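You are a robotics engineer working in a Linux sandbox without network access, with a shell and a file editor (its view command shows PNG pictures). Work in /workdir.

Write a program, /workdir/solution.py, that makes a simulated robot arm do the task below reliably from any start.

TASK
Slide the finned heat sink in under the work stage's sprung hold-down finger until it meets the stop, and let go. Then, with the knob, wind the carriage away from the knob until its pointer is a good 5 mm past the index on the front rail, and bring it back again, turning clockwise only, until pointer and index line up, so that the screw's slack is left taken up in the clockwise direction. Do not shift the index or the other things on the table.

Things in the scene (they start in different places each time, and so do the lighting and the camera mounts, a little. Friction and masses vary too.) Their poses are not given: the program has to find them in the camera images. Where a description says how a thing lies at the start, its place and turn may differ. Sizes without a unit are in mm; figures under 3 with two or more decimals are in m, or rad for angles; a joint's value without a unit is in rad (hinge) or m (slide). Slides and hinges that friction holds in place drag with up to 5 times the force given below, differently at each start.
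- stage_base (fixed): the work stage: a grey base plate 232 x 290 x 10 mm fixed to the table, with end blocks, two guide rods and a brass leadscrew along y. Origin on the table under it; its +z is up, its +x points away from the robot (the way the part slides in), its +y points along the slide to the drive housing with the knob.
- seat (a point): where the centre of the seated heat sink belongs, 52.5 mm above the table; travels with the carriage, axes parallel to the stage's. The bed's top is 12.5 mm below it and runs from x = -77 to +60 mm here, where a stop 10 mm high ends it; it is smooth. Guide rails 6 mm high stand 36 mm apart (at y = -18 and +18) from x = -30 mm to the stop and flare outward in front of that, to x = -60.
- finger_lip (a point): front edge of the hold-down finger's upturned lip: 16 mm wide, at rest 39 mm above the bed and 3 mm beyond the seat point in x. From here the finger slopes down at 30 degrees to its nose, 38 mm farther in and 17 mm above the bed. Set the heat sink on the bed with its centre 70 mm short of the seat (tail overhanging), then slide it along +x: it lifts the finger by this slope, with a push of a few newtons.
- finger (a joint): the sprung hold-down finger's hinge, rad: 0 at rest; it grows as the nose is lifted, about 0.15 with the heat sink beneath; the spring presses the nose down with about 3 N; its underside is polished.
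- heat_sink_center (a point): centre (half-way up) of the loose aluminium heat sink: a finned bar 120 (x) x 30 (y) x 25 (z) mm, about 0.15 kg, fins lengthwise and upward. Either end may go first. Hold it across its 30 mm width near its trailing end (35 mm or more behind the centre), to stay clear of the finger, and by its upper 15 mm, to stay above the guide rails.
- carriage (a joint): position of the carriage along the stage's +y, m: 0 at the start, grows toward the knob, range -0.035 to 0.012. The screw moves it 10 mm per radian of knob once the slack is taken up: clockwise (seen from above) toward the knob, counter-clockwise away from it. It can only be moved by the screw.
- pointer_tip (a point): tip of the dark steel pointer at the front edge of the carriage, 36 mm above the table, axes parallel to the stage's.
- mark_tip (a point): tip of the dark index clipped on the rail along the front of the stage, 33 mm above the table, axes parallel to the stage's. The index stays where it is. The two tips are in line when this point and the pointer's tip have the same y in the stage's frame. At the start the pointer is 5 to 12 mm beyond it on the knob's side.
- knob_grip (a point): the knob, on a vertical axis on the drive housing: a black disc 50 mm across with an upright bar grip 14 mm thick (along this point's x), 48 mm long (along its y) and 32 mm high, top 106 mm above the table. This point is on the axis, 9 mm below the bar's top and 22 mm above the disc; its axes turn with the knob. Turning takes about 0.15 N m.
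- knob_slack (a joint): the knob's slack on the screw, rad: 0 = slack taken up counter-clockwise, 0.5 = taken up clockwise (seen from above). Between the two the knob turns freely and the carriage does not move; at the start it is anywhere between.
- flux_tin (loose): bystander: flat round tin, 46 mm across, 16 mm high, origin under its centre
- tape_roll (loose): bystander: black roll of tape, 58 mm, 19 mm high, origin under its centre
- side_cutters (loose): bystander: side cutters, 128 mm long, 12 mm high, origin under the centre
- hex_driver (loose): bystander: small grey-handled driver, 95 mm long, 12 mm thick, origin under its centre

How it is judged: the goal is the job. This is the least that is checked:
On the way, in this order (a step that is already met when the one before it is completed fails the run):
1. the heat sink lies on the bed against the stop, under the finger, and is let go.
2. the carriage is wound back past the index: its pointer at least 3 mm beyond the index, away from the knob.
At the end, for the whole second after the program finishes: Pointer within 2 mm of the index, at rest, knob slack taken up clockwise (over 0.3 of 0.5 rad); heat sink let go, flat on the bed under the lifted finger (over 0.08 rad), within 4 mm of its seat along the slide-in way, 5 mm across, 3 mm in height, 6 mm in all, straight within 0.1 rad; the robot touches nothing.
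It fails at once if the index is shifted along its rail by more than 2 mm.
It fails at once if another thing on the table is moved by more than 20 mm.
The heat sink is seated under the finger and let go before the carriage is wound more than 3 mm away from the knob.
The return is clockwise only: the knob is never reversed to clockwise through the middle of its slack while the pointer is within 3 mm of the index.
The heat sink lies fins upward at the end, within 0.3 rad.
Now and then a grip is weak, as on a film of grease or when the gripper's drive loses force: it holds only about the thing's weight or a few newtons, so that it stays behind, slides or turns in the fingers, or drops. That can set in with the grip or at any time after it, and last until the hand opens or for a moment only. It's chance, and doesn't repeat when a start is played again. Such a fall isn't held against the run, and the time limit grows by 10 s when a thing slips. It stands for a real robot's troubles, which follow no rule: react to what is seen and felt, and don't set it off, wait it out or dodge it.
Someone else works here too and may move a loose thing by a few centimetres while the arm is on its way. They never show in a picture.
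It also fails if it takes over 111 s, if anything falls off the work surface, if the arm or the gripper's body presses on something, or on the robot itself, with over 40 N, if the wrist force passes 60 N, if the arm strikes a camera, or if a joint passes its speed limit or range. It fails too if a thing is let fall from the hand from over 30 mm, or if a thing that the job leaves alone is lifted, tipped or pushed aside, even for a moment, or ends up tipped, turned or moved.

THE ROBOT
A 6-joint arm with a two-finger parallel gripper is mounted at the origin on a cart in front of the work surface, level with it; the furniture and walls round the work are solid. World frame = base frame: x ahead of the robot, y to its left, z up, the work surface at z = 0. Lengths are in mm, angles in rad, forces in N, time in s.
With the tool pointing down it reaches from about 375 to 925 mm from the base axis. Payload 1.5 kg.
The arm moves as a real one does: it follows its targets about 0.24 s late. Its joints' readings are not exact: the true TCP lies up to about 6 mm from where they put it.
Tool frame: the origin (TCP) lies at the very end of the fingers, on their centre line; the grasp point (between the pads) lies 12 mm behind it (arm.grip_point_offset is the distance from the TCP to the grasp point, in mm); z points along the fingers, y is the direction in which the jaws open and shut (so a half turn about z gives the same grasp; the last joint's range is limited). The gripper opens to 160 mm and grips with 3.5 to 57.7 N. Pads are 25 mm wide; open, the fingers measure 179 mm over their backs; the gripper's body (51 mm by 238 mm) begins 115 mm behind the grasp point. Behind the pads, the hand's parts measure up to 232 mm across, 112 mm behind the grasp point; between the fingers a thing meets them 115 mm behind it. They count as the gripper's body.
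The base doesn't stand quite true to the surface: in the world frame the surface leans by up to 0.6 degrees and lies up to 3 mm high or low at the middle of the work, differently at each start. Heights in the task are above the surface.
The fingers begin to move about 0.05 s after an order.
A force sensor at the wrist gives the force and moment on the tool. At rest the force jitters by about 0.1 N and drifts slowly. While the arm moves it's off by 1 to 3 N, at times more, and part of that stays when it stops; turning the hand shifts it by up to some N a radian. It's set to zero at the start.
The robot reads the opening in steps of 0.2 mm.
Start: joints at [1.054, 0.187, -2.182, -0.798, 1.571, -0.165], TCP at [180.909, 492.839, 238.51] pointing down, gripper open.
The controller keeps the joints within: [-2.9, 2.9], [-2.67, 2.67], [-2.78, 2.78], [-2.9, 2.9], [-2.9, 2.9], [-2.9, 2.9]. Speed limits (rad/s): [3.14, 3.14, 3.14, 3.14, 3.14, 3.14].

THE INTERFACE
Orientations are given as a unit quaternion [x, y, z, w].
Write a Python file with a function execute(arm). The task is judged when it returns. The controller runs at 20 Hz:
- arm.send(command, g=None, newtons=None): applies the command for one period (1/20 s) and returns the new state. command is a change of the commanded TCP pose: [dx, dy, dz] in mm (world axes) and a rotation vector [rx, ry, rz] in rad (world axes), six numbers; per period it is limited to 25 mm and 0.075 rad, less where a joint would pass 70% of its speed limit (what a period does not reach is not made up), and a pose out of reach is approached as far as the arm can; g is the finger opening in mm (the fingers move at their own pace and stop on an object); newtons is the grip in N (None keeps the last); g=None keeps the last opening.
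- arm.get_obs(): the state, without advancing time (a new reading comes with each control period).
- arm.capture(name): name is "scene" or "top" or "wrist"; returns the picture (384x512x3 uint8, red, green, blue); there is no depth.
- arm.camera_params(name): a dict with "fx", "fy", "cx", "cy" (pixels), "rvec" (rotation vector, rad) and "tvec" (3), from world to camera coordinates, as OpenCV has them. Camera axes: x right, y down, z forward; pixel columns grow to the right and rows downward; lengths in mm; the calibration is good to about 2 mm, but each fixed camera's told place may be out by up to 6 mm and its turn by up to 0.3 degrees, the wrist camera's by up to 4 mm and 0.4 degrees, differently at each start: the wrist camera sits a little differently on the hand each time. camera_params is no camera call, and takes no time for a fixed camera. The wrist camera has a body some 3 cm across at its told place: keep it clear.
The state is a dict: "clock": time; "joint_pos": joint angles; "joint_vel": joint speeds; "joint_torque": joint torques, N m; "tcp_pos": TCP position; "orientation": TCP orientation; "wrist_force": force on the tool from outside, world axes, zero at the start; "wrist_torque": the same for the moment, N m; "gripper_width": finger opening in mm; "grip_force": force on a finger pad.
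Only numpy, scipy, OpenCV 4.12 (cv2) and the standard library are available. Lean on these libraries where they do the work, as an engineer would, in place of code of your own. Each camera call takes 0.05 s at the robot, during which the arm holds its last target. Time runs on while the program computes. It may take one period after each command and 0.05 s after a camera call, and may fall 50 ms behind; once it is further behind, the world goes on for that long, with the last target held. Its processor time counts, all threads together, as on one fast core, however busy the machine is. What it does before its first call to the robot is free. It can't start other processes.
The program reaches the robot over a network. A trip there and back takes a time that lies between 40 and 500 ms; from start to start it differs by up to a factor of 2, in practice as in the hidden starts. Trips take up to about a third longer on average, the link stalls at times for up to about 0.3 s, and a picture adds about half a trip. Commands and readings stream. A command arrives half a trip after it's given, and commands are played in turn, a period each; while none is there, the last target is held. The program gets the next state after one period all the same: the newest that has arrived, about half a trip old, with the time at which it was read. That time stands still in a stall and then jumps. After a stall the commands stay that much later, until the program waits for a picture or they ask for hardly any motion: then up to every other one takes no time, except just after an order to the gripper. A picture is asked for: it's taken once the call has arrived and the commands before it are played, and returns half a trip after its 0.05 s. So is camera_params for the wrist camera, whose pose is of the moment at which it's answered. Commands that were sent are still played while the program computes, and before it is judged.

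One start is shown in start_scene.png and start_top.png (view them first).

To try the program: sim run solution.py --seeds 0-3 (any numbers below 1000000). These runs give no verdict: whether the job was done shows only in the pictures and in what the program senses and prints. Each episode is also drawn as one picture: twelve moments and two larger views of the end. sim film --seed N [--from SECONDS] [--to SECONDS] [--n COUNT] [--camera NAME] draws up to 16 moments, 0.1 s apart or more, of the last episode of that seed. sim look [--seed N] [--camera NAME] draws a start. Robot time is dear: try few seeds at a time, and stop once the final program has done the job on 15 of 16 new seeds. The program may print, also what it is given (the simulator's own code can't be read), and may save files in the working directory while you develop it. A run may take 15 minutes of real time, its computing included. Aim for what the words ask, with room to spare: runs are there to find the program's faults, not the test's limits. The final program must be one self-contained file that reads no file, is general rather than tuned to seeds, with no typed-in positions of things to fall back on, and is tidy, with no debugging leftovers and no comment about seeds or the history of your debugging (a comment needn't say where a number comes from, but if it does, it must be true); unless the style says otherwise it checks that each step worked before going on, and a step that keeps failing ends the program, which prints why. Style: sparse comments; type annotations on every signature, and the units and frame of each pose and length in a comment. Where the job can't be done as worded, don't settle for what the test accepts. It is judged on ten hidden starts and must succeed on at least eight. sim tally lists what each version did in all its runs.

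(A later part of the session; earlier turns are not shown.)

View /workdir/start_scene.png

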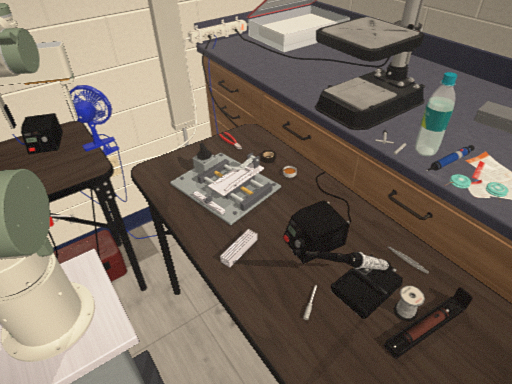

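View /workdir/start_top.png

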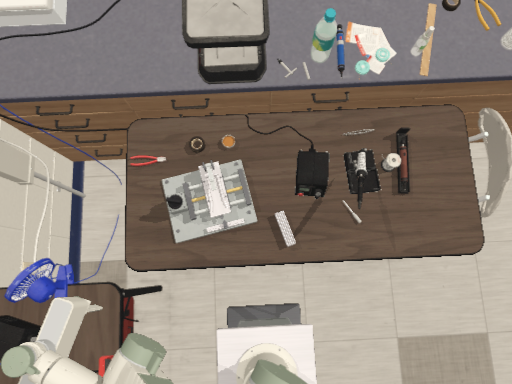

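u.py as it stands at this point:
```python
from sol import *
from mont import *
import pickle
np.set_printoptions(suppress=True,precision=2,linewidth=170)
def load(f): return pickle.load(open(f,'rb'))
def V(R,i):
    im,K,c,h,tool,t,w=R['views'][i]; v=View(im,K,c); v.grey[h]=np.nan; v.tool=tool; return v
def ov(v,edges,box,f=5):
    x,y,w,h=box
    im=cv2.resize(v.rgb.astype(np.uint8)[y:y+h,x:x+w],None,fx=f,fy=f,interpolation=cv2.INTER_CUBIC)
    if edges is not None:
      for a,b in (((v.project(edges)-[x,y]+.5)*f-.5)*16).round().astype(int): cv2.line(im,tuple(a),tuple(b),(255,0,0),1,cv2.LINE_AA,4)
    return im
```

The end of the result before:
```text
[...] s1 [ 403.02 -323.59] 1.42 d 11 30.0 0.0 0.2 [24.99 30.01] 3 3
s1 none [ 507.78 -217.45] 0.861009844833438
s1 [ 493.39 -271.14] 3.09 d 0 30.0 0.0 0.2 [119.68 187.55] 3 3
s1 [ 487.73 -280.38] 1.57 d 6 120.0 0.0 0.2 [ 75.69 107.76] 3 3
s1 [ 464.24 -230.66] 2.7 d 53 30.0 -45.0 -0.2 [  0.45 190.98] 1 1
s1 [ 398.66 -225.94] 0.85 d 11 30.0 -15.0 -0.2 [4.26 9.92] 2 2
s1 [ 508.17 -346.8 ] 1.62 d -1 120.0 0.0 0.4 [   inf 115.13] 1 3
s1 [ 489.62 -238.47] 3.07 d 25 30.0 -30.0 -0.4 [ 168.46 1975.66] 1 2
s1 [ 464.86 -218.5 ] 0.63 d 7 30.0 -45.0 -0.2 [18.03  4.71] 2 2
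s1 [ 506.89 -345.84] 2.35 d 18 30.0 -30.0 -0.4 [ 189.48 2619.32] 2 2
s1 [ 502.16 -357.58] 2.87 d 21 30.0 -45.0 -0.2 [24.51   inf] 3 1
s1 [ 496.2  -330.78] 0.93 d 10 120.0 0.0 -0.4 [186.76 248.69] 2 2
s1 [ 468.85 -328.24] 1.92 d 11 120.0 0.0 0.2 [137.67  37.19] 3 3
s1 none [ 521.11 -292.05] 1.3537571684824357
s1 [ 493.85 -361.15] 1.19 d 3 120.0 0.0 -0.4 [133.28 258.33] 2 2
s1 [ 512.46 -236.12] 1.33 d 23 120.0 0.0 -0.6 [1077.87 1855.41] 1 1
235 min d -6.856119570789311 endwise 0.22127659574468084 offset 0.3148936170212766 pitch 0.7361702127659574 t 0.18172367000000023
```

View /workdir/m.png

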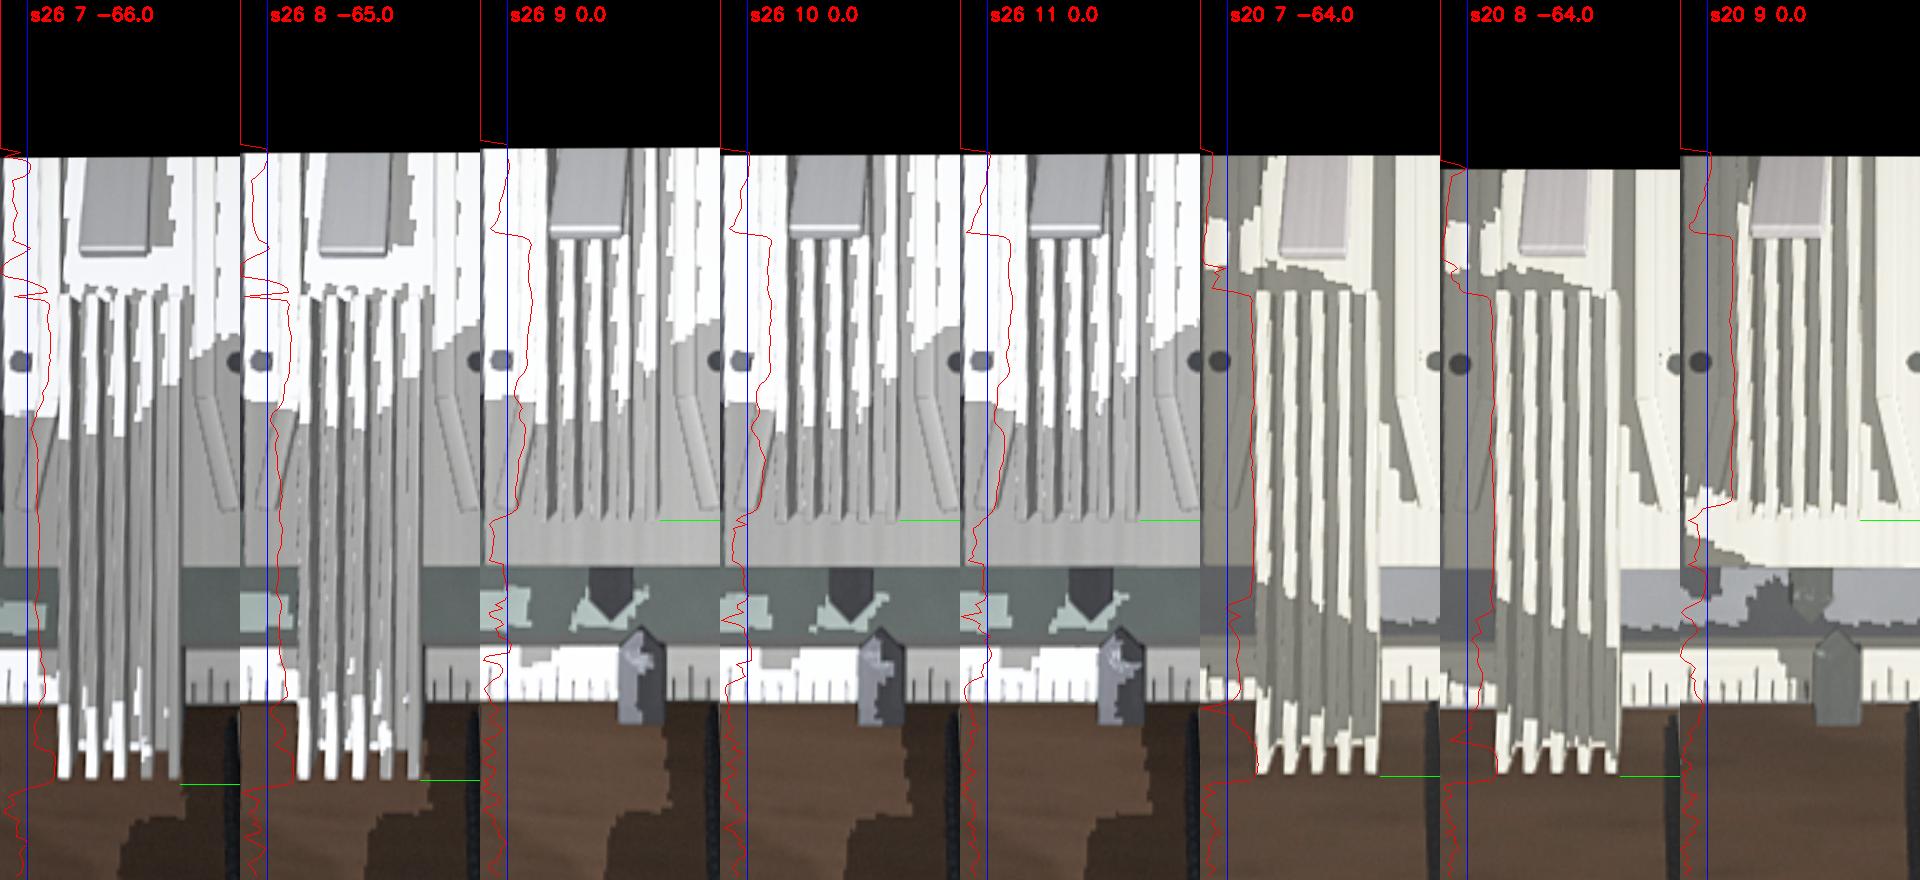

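```bash
cd /workdir; cat > tk.py <<'E'
from u import *
import glob
L=[s for f in ('s20','s26','s1') for s in load('d/%s.pk'%f)['log']][::5]
q=np.array([s['joint_pos'] for s in L]); P=np.array([s['tcp_pos'] for s in L]); Rm=Rotation.from_quat([s['orientation'] for s in L]).as_matrix()
def res(p):
    h,l1,l2,a,z0,d=p
    W=P-Rm[:,:,2]*h; b=q[:,1]-q[:,2]; c=b+q[:,3]
    r=l1*np.sin(q[:,1])+l2*np.sin(b)+a*np.sin(c); z=z0+l1*np.cos(q[:,1])+l2*np.cos(b)+a*np.cos(c)
    return (np.c_[r*np.cos(q[:,0])-d*np.sin(q[:,0]),r*np.sin(q[:,0])+d*np.cos(q[:,0]),z]-W).ravel()
r=least_squares(res,[350,400,400,100,200,0]); print(r.x,abs(r.fun).max(),q.min(0),q.max(0))
for f in ('s31','s26','s20','s1'):
    R=load('d/%s.pk'%f); cl=Clutter([V(R,0),V(R,1)],pose(560,200)); g=np.argwhere(cl.distances==0)*10+cl.origin
    g=g[(g[:,1]>-265)&(g[:,1]<-100)]; print(f,[(z,int((g[:,2]==z).sum())) for z in range(30,200,10)])
s=pickle.load(open('d/e1.pk','rb'))[0]
ims=[]
for i,box in ((1,(250,170,160,150)),(19,(120,0,160,150)),(18,(0,0,160,150))):
    v=View(s[i][1],*read_camera(s[i][2])); ims.append(ov(v,np.concatenate([chain(np.array([(585,-140,z),(585,-245,z),(730,-245,z),(730,-140,z),(585,-140,z)],float)) for z in (0,100)]),box,4))
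mont(ims)
E
python3 tk.py
```

View /workdir/m.png

```text
[275.17 420.47 333.94 206.47 339.56  86.33] 3.979039320256561e-13 [-1.11  0.17 -2.67 -2.19  1.52 -1.26] [ 1.05  1.01 -1.77 -0.79  2.    2.08]
s31 [(30, 194), (40, 194), (50, 190), (60, 183), (70, 175), (80, 170), (90, 163), (100, 146), (110, 123), (120, 105), (130, 88), (140, 71), (150, 57), (160, 42), (170, 25), (180, 13), (190, 5)]
s26 [(30, 183), (40, 185), (50, 183), (60, 182), (70, 182), (80, 176), (90, 164), (100, 147), (110, 121), (120, 106), (130, 89), (140, 74), (150, 58), (160, 42), (170, 30), (180, 20), (190, 9)]
s20 [(30, 195), (40, 188), (50, 186), (60, 183), (70, 180), (80, 179), (90, 168), (100, 159), (110, 140), (120, 116), (130, 103), (140, 83), (150, 67), (160, 54), (170, 37), (180, 28), (190, 14)]
s1 [(30, 187), (40, 183), (50, 179), (60, 177), (70, 169), (80, 161), (90, 154), (100, 135), (110, 116), (120, 99), (130, 80), (140, 66), (150, 51), (160, 36), (170, 24), (180, 10), (190, 2)]
```

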